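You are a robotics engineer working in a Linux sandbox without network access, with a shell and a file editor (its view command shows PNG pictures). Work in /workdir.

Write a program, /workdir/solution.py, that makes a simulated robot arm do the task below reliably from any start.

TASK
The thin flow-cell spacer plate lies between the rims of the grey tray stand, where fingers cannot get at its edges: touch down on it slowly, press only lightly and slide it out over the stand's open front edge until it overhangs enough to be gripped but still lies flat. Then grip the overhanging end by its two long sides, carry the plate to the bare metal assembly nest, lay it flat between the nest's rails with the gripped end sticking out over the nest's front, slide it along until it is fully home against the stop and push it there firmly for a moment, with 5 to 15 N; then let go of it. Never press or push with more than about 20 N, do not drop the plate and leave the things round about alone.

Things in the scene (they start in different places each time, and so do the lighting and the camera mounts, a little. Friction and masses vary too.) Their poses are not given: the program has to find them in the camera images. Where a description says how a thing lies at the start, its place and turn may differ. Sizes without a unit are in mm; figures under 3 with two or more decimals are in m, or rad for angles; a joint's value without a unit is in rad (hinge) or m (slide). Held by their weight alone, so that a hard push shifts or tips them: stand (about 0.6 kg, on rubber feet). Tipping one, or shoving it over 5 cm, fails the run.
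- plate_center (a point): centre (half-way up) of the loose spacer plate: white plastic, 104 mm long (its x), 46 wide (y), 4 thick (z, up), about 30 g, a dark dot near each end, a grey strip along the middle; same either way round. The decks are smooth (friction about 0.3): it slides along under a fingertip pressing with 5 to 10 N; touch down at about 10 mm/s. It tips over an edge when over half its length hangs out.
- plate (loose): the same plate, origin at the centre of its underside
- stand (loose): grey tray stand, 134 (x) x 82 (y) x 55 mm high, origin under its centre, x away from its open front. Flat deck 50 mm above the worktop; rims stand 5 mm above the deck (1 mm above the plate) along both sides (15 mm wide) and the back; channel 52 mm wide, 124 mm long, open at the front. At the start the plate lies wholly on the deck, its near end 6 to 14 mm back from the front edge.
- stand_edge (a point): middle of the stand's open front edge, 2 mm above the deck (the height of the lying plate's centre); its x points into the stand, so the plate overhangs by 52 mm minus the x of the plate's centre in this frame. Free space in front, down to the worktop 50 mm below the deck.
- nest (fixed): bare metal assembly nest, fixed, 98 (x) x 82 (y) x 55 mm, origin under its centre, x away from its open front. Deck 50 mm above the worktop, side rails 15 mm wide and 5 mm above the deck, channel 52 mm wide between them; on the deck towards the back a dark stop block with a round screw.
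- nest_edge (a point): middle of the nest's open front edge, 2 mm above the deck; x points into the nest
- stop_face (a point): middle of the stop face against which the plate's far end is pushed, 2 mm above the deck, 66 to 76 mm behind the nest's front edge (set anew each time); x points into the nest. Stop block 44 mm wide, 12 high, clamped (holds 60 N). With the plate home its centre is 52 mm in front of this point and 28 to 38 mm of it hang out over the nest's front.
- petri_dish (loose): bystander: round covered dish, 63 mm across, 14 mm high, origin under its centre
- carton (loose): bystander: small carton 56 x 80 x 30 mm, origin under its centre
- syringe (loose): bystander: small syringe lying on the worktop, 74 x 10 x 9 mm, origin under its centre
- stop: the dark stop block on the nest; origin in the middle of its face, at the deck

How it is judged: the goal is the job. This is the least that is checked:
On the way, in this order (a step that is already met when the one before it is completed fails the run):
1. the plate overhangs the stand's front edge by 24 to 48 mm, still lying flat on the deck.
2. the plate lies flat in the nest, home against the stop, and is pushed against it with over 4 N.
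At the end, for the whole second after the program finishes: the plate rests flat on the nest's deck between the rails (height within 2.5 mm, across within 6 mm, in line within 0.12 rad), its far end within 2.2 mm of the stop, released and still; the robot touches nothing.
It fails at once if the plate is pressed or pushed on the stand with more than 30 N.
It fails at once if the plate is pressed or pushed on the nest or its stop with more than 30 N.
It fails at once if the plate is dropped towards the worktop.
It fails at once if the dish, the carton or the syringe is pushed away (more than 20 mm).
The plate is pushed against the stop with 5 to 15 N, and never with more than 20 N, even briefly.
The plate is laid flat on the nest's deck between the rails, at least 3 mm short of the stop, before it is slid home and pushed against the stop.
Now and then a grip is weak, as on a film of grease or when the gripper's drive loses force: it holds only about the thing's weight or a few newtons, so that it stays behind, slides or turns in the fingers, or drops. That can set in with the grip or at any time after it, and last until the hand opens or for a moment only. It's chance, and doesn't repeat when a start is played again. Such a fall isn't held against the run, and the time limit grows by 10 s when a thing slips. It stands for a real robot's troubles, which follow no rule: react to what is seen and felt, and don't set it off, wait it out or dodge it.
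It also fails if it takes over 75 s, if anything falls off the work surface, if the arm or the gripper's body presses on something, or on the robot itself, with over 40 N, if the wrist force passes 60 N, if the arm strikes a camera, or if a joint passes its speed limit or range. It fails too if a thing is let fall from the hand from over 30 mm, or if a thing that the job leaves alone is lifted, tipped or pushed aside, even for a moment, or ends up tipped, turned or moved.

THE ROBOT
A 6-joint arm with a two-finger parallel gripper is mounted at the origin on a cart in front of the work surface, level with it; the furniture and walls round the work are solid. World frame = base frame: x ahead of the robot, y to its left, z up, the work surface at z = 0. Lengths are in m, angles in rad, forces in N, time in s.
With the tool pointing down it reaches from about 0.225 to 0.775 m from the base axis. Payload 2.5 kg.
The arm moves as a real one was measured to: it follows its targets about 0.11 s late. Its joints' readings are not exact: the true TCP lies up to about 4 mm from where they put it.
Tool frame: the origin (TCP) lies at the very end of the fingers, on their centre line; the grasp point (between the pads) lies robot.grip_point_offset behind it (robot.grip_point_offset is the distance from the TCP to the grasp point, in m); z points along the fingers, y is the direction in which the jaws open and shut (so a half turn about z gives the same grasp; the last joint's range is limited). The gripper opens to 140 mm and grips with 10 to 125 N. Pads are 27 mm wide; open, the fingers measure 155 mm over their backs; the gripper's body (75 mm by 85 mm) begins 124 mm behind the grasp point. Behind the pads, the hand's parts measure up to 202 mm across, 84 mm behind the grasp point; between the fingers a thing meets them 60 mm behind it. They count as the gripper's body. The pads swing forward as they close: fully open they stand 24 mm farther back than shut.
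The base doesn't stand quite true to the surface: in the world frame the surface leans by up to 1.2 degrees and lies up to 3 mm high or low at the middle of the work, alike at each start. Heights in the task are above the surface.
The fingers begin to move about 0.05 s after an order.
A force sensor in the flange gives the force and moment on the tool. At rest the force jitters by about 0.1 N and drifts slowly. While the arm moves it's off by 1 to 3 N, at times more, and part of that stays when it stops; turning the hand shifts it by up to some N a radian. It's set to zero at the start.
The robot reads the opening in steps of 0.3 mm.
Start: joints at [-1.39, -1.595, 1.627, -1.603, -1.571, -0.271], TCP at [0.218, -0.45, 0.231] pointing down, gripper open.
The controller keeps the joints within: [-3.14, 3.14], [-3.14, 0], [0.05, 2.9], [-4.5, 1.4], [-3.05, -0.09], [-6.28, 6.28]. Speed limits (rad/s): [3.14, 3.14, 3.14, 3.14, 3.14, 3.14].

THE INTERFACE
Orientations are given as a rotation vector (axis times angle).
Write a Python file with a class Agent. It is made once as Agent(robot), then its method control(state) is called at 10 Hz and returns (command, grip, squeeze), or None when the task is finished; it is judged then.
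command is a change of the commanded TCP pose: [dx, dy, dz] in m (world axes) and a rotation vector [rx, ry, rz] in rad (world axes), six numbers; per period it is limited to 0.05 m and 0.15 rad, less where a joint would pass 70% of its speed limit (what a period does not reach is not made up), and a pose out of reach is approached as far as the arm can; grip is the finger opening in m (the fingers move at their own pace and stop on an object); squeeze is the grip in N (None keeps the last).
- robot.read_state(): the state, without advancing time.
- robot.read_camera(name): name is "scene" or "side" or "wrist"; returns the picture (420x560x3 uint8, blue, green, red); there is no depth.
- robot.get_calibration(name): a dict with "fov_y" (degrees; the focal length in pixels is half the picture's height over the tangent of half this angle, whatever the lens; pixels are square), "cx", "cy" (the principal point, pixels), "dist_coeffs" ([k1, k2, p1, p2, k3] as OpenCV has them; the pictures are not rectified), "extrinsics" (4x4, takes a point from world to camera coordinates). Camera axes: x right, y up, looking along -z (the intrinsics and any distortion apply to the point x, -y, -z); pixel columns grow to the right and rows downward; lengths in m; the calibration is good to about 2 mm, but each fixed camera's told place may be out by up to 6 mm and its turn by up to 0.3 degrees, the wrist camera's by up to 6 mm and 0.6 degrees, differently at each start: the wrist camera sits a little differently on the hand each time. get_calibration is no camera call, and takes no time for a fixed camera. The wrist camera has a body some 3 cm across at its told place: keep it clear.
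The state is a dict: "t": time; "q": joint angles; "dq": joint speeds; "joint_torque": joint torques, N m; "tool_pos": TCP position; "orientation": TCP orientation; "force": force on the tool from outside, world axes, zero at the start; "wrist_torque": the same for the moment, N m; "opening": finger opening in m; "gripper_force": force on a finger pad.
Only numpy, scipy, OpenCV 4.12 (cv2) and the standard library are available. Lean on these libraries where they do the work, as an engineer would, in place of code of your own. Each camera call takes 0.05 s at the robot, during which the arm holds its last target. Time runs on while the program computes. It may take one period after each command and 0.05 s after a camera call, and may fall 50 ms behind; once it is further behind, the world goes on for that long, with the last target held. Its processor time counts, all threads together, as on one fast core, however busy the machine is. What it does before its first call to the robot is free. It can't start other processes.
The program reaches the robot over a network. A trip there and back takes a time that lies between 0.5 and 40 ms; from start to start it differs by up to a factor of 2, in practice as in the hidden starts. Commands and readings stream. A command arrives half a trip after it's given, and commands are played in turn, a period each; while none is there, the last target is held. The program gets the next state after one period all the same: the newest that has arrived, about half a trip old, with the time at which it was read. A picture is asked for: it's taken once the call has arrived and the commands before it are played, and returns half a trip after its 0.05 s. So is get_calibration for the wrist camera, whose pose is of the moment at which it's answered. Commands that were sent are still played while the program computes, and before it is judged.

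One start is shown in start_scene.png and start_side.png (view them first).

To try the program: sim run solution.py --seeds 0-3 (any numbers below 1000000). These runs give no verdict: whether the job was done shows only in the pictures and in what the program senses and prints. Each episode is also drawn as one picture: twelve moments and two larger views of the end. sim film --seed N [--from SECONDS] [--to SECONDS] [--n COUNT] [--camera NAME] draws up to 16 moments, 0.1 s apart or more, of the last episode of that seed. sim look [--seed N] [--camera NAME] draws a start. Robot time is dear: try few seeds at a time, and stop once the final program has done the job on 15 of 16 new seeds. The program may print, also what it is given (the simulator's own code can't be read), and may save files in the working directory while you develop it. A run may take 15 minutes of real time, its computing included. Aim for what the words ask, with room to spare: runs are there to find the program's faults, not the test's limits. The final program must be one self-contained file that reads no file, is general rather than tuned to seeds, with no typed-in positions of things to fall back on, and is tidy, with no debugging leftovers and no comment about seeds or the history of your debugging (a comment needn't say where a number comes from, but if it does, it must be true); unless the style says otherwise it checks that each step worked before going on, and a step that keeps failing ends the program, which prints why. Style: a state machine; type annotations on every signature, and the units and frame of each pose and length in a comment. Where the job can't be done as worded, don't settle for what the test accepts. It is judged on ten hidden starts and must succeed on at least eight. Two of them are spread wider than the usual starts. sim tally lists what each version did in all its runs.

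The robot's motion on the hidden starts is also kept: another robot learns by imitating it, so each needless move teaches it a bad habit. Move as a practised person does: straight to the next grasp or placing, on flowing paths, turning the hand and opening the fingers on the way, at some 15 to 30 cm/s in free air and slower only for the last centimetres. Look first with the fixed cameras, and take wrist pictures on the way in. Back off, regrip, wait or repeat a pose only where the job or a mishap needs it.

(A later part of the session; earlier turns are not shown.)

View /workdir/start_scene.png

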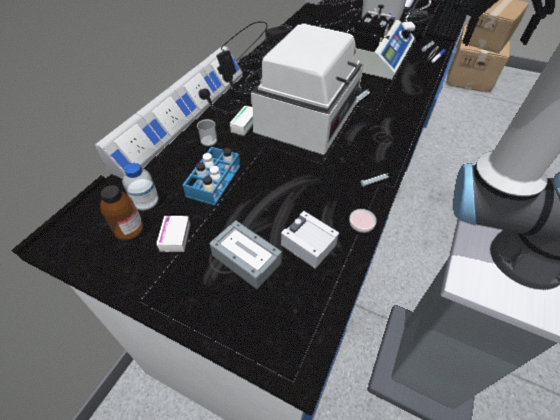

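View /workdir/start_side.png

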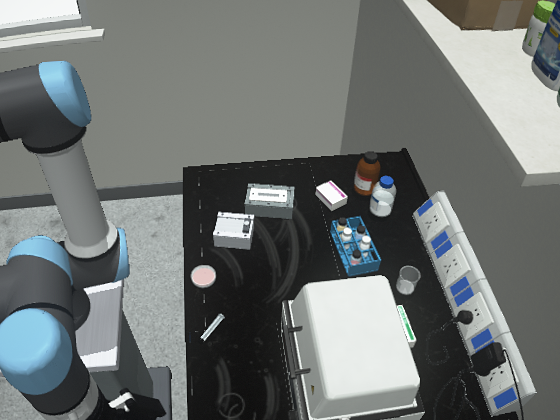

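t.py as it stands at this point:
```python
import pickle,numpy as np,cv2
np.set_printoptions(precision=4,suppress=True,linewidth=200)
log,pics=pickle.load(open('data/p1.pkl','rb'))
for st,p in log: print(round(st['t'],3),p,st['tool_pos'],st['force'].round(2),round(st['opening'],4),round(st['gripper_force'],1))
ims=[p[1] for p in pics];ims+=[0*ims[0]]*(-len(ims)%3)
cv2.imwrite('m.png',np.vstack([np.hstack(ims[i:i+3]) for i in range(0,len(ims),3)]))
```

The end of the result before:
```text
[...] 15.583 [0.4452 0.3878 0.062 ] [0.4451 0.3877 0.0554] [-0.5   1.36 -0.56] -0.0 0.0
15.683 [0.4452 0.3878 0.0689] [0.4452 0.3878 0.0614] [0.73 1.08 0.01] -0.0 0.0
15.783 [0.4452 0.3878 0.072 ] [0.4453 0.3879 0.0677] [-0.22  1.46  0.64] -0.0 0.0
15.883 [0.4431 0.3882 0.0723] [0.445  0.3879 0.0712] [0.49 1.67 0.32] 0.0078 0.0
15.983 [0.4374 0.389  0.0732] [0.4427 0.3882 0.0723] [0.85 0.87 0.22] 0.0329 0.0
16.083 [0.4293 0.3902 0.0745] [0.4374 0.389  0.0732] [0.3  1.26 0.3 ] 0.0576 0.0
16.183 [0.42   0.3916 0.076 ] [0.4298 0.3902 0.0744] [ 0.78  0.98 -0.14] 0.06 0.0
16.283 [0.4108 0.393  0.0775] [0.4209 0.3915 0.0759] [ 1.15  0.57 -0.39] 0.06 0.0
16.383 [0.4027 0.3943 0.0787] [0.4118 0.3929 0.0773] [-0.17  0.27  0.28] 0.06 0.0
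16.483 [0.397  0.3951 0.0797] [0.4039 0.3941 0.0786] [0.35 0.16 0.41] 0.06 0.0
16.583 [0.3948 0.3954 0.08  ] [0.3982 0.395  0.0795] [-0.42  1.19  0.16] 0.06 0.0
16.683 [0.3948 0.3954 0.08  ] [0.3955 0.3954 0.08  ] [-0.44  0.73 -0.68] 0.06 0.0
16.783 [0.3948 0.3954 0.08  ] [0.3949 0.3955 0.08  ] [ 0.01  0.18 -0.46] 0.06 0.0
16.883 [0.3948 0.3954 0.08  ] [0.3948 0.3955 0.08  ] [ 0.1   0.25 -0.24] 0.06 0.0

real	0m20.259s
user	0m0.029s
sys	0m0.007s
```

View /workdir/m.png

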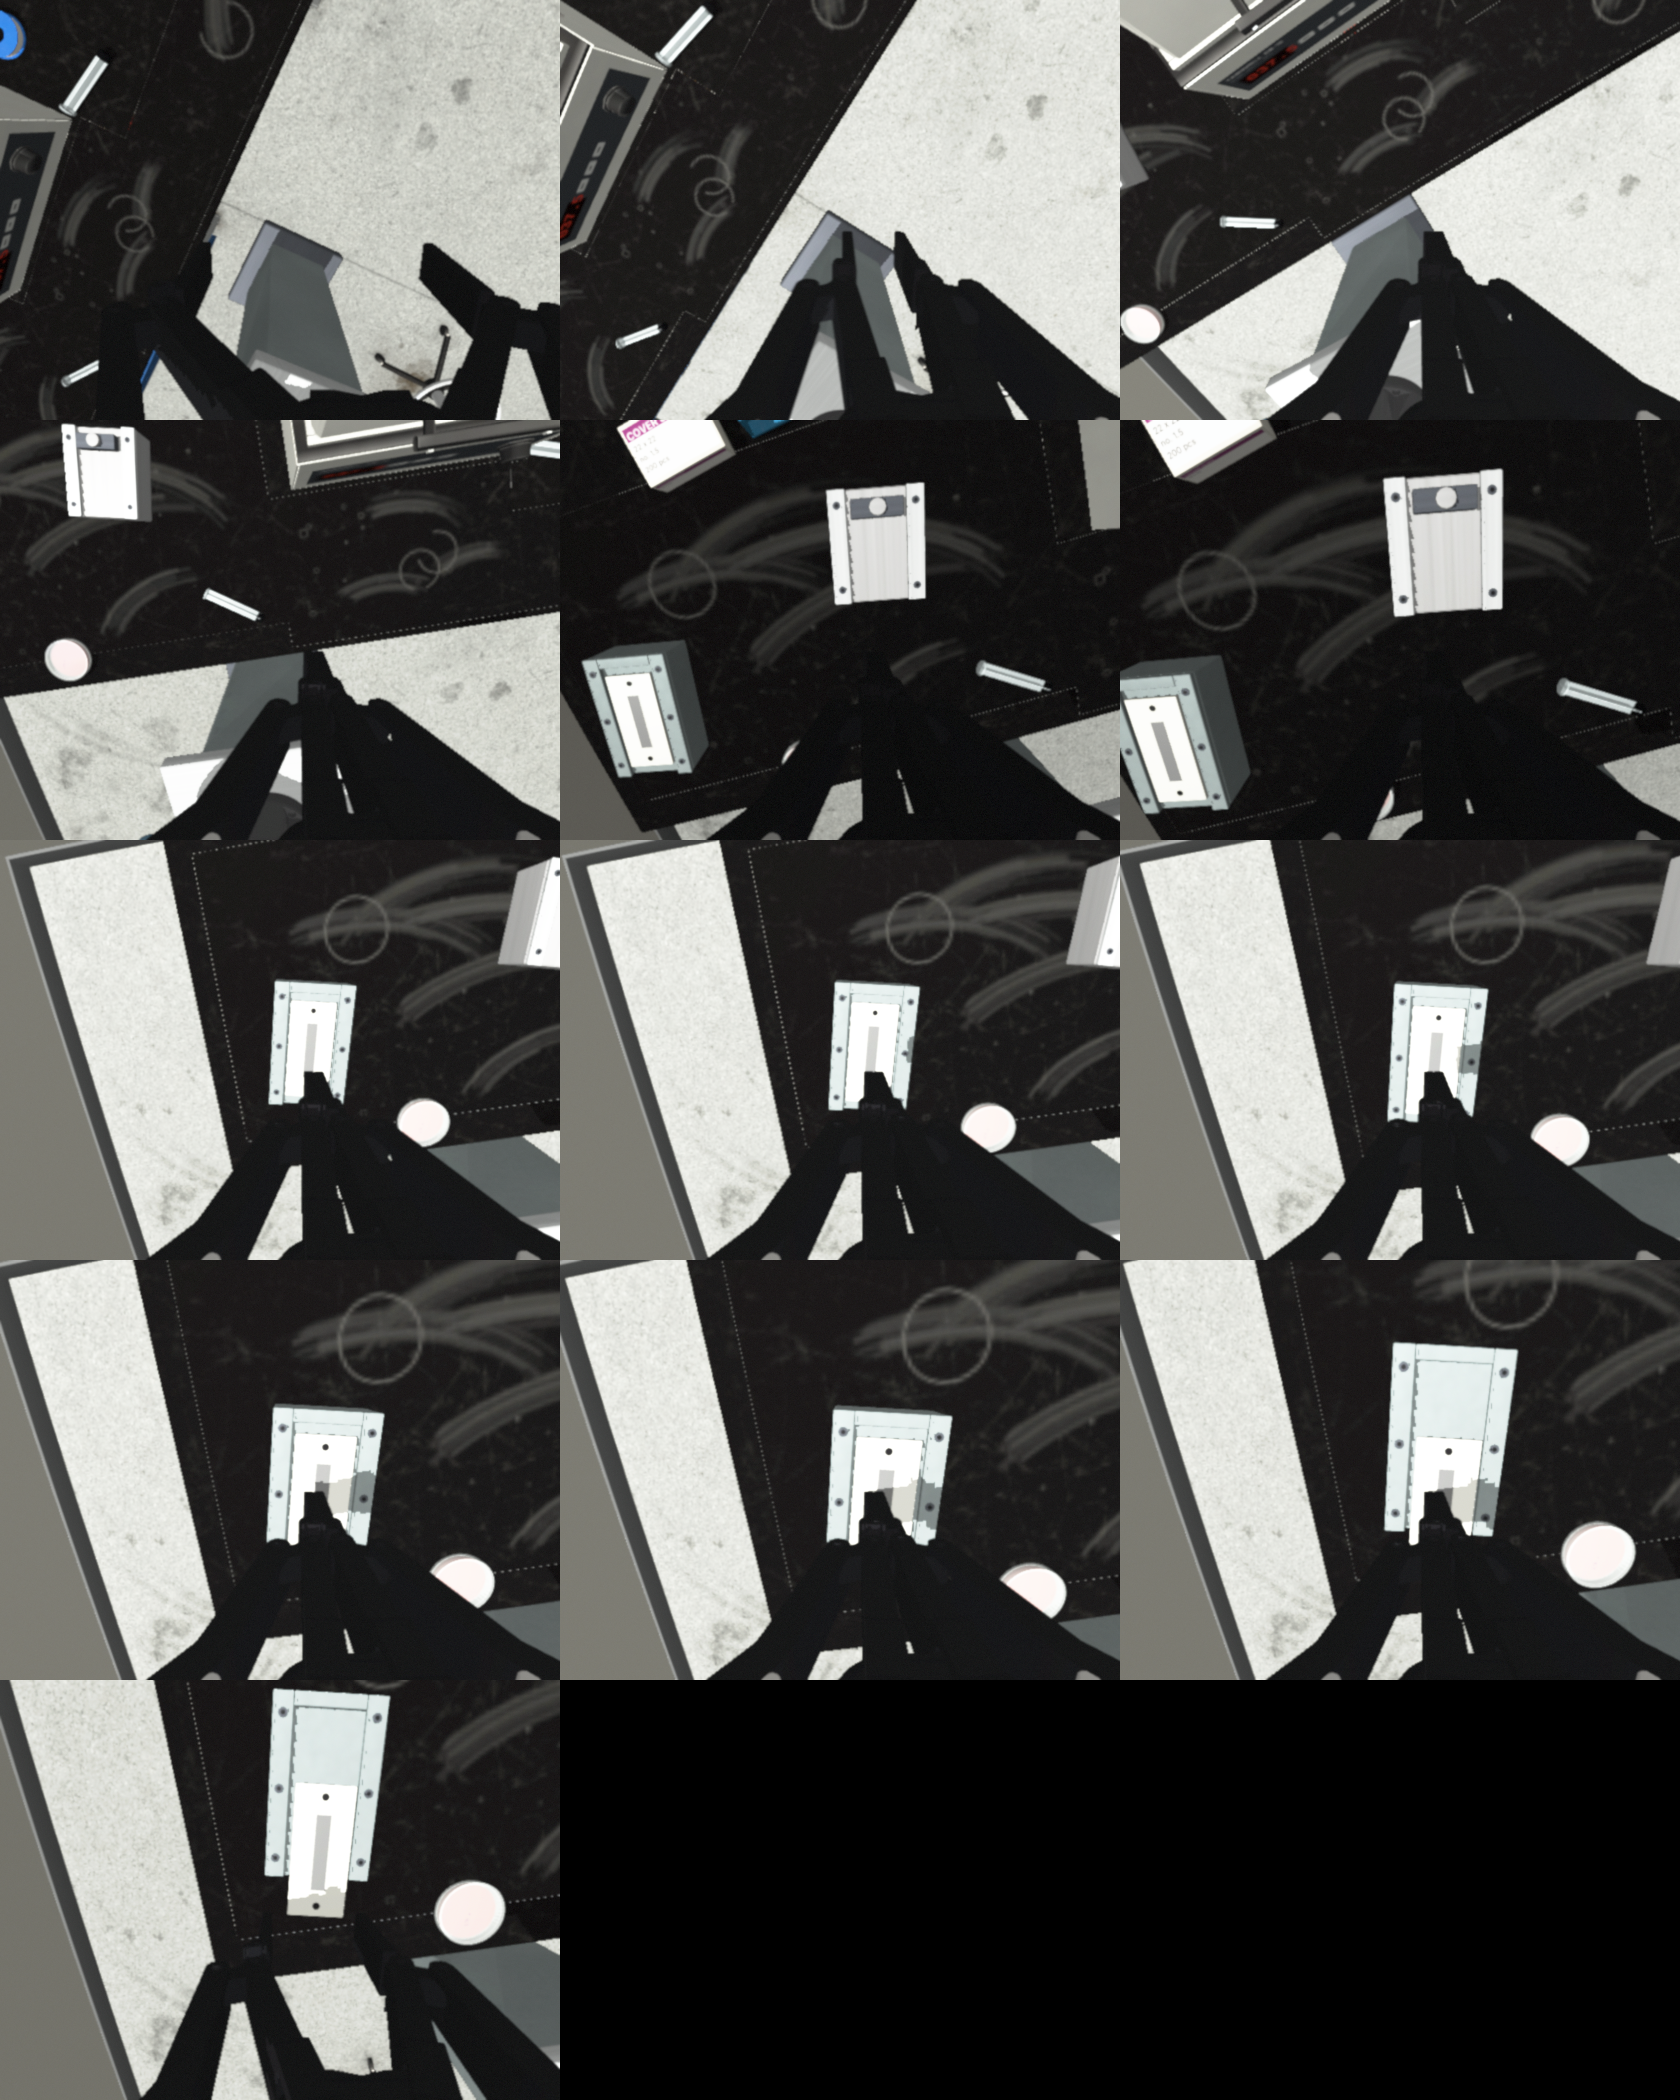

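```bash
cd /workdir; cat > t.py <<'E'
import pickle,numpy as np,cv2
log,pics=pickle.load(open('data/p1.pkl','rb'))
z=lambda i,x,y,w,h,s:cv2.resize(pics[i][1][y:y+h,x:x+w],None,fx=s,fy=s,interpolation=cv2.INTER_CUBIC)
cv2.imwrite('m.png',np.vstack([np.hstack([z(5,250,40,150,170,5),z(12,255,0,150,170,5)]),np.hstack([z(10,255,135,150,170,5),z(12,255,120,150,170,5)])]))
E
python3 t.py
```

View /workdir/m.png

View /workdir/pics/film_26_2.png

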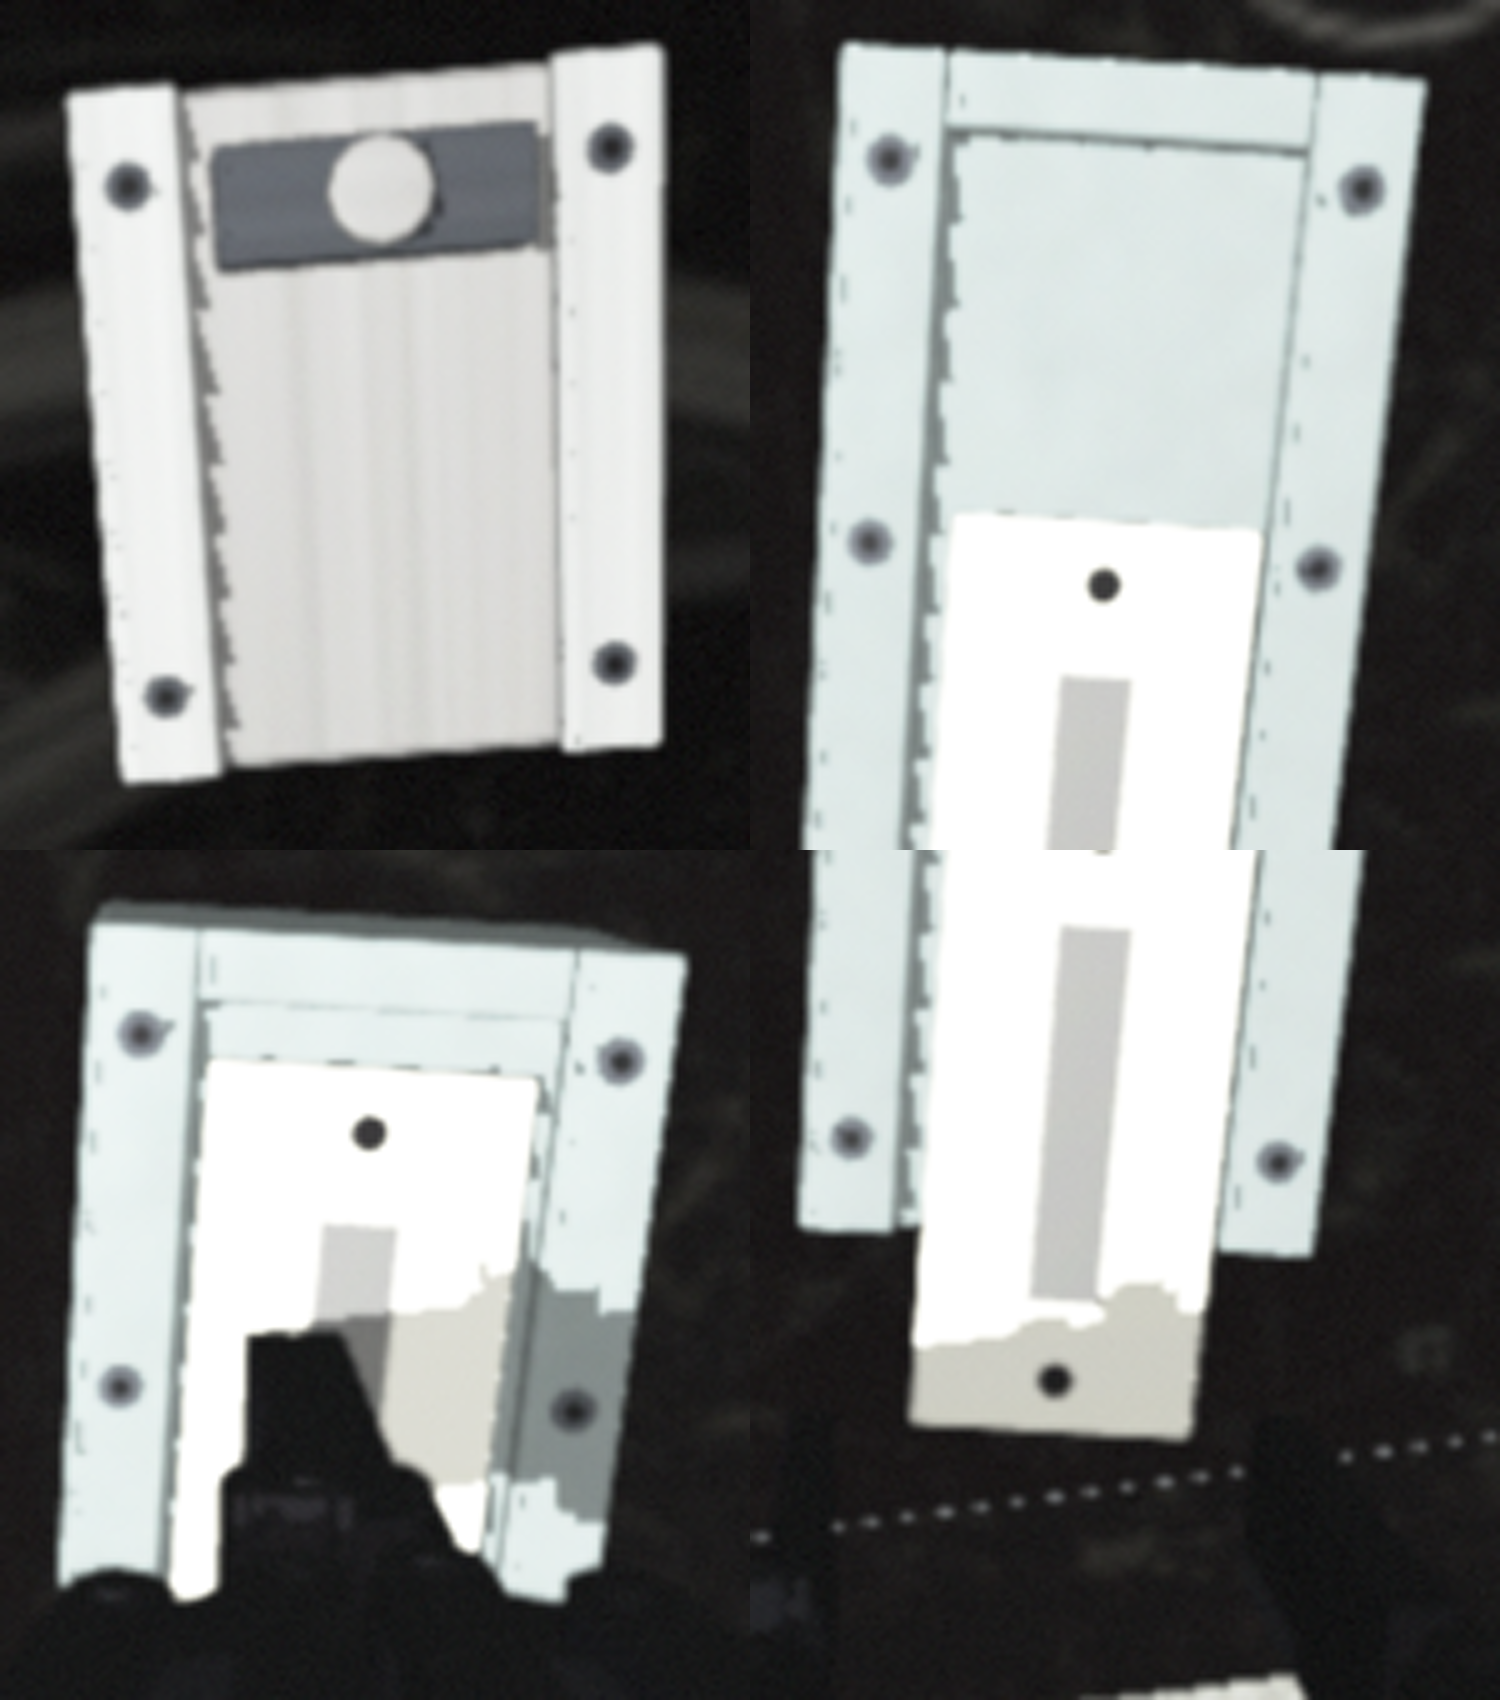

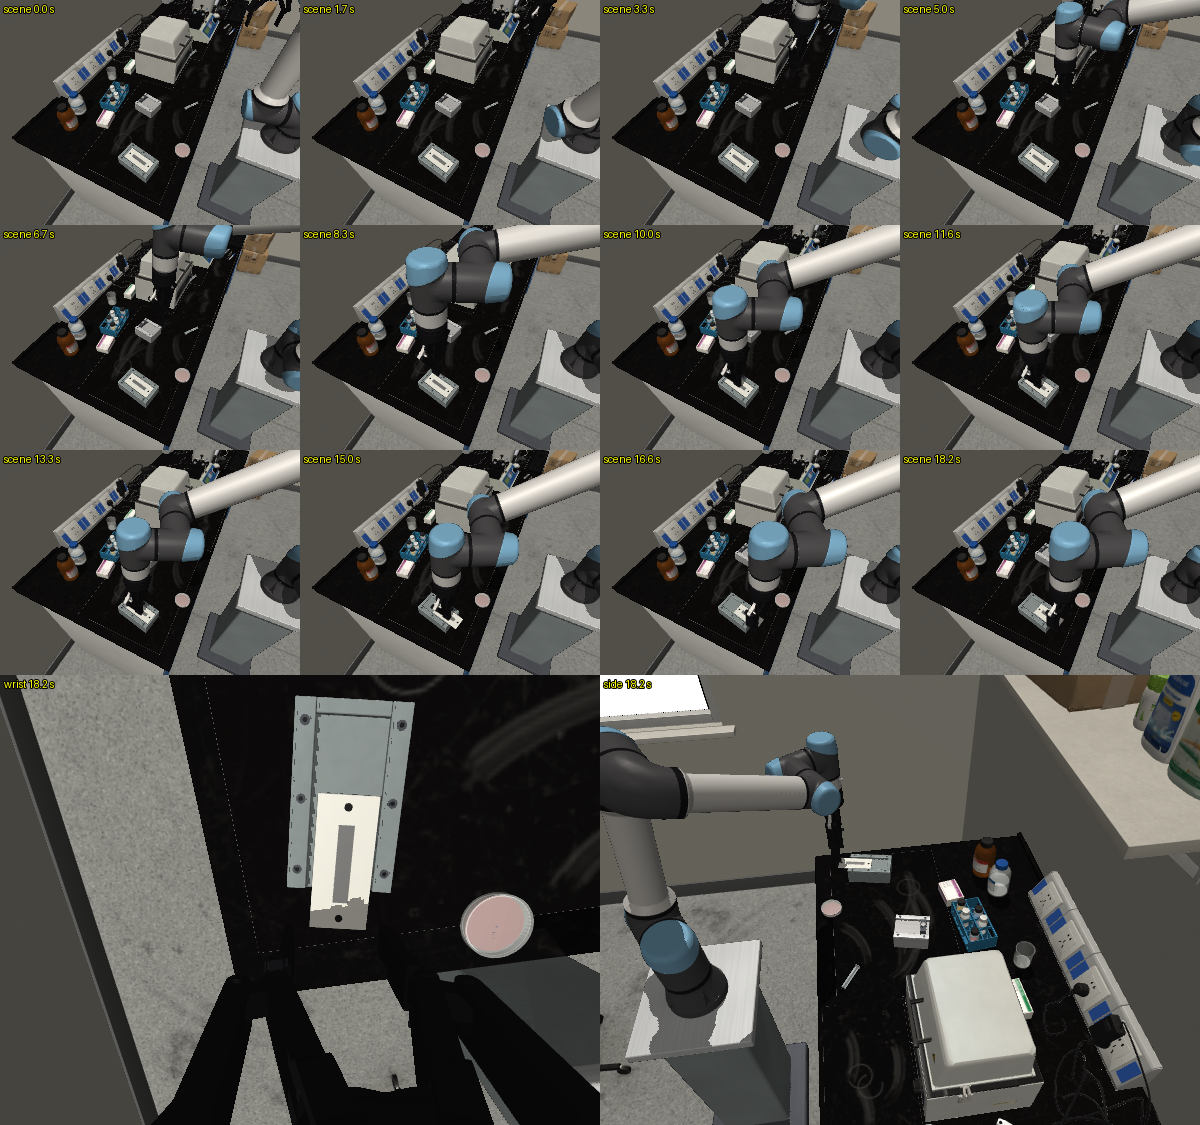

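```bash
cd /workdir; cat > t.py <<'E'
import pickle,numpy as np,cv2
from scipy.spatial.transform import Rotation as R
np.set_printoptions(precision=2,suppress=True,linewidth=200)
log,pics=pickle.load(open('data/p1.pkl','rb'))
k=pics[0][2];f=210/np.tan(np.radians(k['fov_y'])/2);K=np.array([[f,0,k['cx']],[0,f,k['cy']],[0,0,1]]);D=k['dist_coeffs']
def px(p,o): return (np.array(p,float)+.5)/5-.5+o
def solve(c,L,W):
    obj=np.array([[L,W,0],[L,-W,0],[-L,-W,0],[-L,W,0]],float)
    _,r,t=cv2.solvePnP(obj,c,K,D,flags=cv2.SOLVEPNP_SQPNP);r,t=cv2.solvePnPRefineLM(obj,c,K,D,r,t);Rm=cv2.Rodrigues(r)[0];print('t',t.ravel())
    def back(p,z=0):
        n=cv2.undistortPoints(np.array(p,float).reshape(-1,1,2),K,D)[:,0];d=np.c_[n,np.ones(len(n))]@Rm;o=-Rm.T@t.ravel()
        return o+d*((z-o[2])/d[:,2])[:,None]
    return back
o=np.array([250,40]);b=solve(px([(67,93),(662,42),(662,745),(122,784)],o),49,41)
print(b(px([(128,187),(610,148),(614,662),(166,696)],o)));print('stop',b(px([(213,148),(535,122),(540,243),(218,268)],o),7), b(px([(381,189),(329,189),(433,189)],o),11))
o=np.array([255-150,0]);b=solve(px([(840,42),(1426,80),(1312,1256-250),(798,1227-250)],o),67,41)
print(b(px([(889,160),(1362,190),(870,542),(1318,568),(851,888),(1278,912)],o)))
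print('plate',b(px([(1103,585),(1055,1130),(955,513),(1262,532),(1190,1190),(909,1172),(1062,677),(1130,681),(1097,1050),(1031,1047)],o),-1))
# fingertip
k=pics[10][2];st=pics[10][5];T=np.eye(4);T[:3,:3]=R.from_rotvec(st['orientation']).as_matrix();T[:3,3]=st['tool_pos']
X=np.linalg.inv(T)@np.linalg.inv(k['extrinsics'])@np.diag([1,-1,-1,1])
n=cv2.undistortPoints(px([(248,485),(340,483),(245,610),(394,610)],np.array([255,135])).reshape(-1,1,2),K,D)[:,0];d=np.c_[n,np.ones(4)]@X[:3,:3].T
print((X[:3,3]+d*(-X[2,3]/d[:,2])[:,None])*1e3)
# timing
for p in pics:
    n,im,k,a,b,c=p
    Tc=np.linalg.inv(k['extrinsics'])@np.diag([1,-1,-1,1])@np.linalg.inv(X)
    print(n,a['t'],b['t'],c['t'],a['tool_pos']*1e3,b['tool_pos']*1e3,c['tool_pos']*1e3,Tc[:3,3]*1e3)
E
python3 t.py
cat > t2.py <<'E'
import pickle,numpy as np,cv2
ims=[]
for s in range(12):
    d=pickle.load(open(f'data/start{s}.pkl','rb'))
    ims.append(cv2.resize(d['wrist'][0][220:300,160:480],None,fx=2,fy=2))
cv2.imwrite('m.png',(255*(np.vstack([np.hstack(ims[i:i+3]) for i in range(0,12,3)])/255)**.5).astype('u1'))
E
python3 t2.py
```

View /workdir/m.png

```text
t [ 34.29 -58.7  232.68]
[[ 36.06  33.38  -0.  ]
 [ 36.05 -33.69   0.  ]
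 [-35.88 -33.7    0.  ]
 [-36.08  33.35   0.  ]]
stop [[ 39.18  21.46   7.  ]
 [ 39.15 -21.83   7.  ]
 [ 23.65 -22.19   7.  ]
 [ 23.73  21.8    7.  ]] [[31.74 -0.35 11.  ]
 [32.27  6.55 11.  ]
 [31.22 -7.24 11.  ]]
t [ 33.88 -72.25 240.44]
[[ 52.24  33.48   0.  ]
 [ 52.14 -33.9    0.  ]
 [  0.04  33.28   0.  ]
 [  0.09 -33.82   0.  ]
 [-52.14  33.37   0.  ]
 [-52.12 -33.91   0.  ]]
plate [[ -4.18  -2.06  -1.  ]
 [-90.3   -2.04  -1.  ]
 [  4.93  20.87  -1.  ]
 [  4.81 -25.09  -1.  ]
 [-99.38 -25.18  -1.  ]
 [-98.92  21.36  -1.  ]
 [-18.04   2.96  -1.  ]
 [-18.05  -7.44  -1.  ]
 [-76.41  -7.66  -1.  ]
 [-76.52   3.01  -1.  ]]
[[  7.99  -5.74   0.  ]
 [  8.3    7.72   0.  ]
 [-11.71  -5.78   0.  ]
 [-11.73  16.52   0.  ]]
start 0.375 0.4333 0.4333 [ 218.3  -449.84  231.2 ] [ 218.3  -449.84  231.2 ] [ 218.3  -449.84  231.2 ] [ 218.3  -449.84  231.2 ]
mov 0.9333 0.9917 1.0 [ 238.41 -406.74  231.04] [ 243.82 -395.09  231.03] [ 244.49 -393.65  231.05] [ 244.49 -393.65  231.05]
mov 1.6 1.6667 1.675 [ 311.86 -248.93  230.6 ] [ 320.12 -230.81  230.55] [ 320.89 -229.04  230.57] [ 320.12 -230.81  230.55]
via 2.375 2.4417 2.4417 [ 377.69 -105.08  230.05] [ 379.14 -101.86  230.05] [ 379.14 -101.86  230.05] [ 379.14 -101.85  230.05]
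nest hi 4.5417 4.6 4.6083 [502.3  129.89 119.99] [502.32 129.89 119.99] [502.32 129.89 119.99] [502.31 129.89 119.99]
nest lo 5.6083 5.675 5.6833 [502.3  129.89  70.  ] [502.32 129.9   70.  ] [502.31 129.89  69.99] [502.32 129.89  70.  ]
stand hi 7.8833 7.9417 7.95 [488.73 381.24 159.97] [488.74 381.25 159.98] [488.74 381.25 159.99] [488.74 381.25 159.99]
mov 8.35 8.4083 8.4167 [488.86 381.3  146.34] [488.8  381.27 141.42] [488.76 381.25 140.78] [488.79 381.28 141.43]
mov 8.7167 8.7833 8.7833 [488.84 381.29 116.04] [488.72 381.24 108.91] [488.72 381.24 108.91] [488.72 381.24 108.91]
stand lo 9.5833 9.6417 9.65 [488.74 381.25  70.  ] [488.74 381.25  70.  ] [488.75 381.25  70.  ] [488.75 381.25  70.  ]
touch 12.75 12.8083 12.8167 [489.12 381.47  52.97] [489.13 381.47  52.97] [489.13 381.47  52.97] [489.13 381.47  52.97]
slid 15.3167 15.3833 15.3833 [446.16 388.03  52.88] [446.16 388.03  52.88] [446.16 388.03  52.88] [446.16 388.03  52.88]
pregrip 16.8833 16.9417 16.95 [394.83 395.46  80.02] [394.82 395.45  80.01] [394.82 395.45  80.01] [394.82 395.45  80.01]
```

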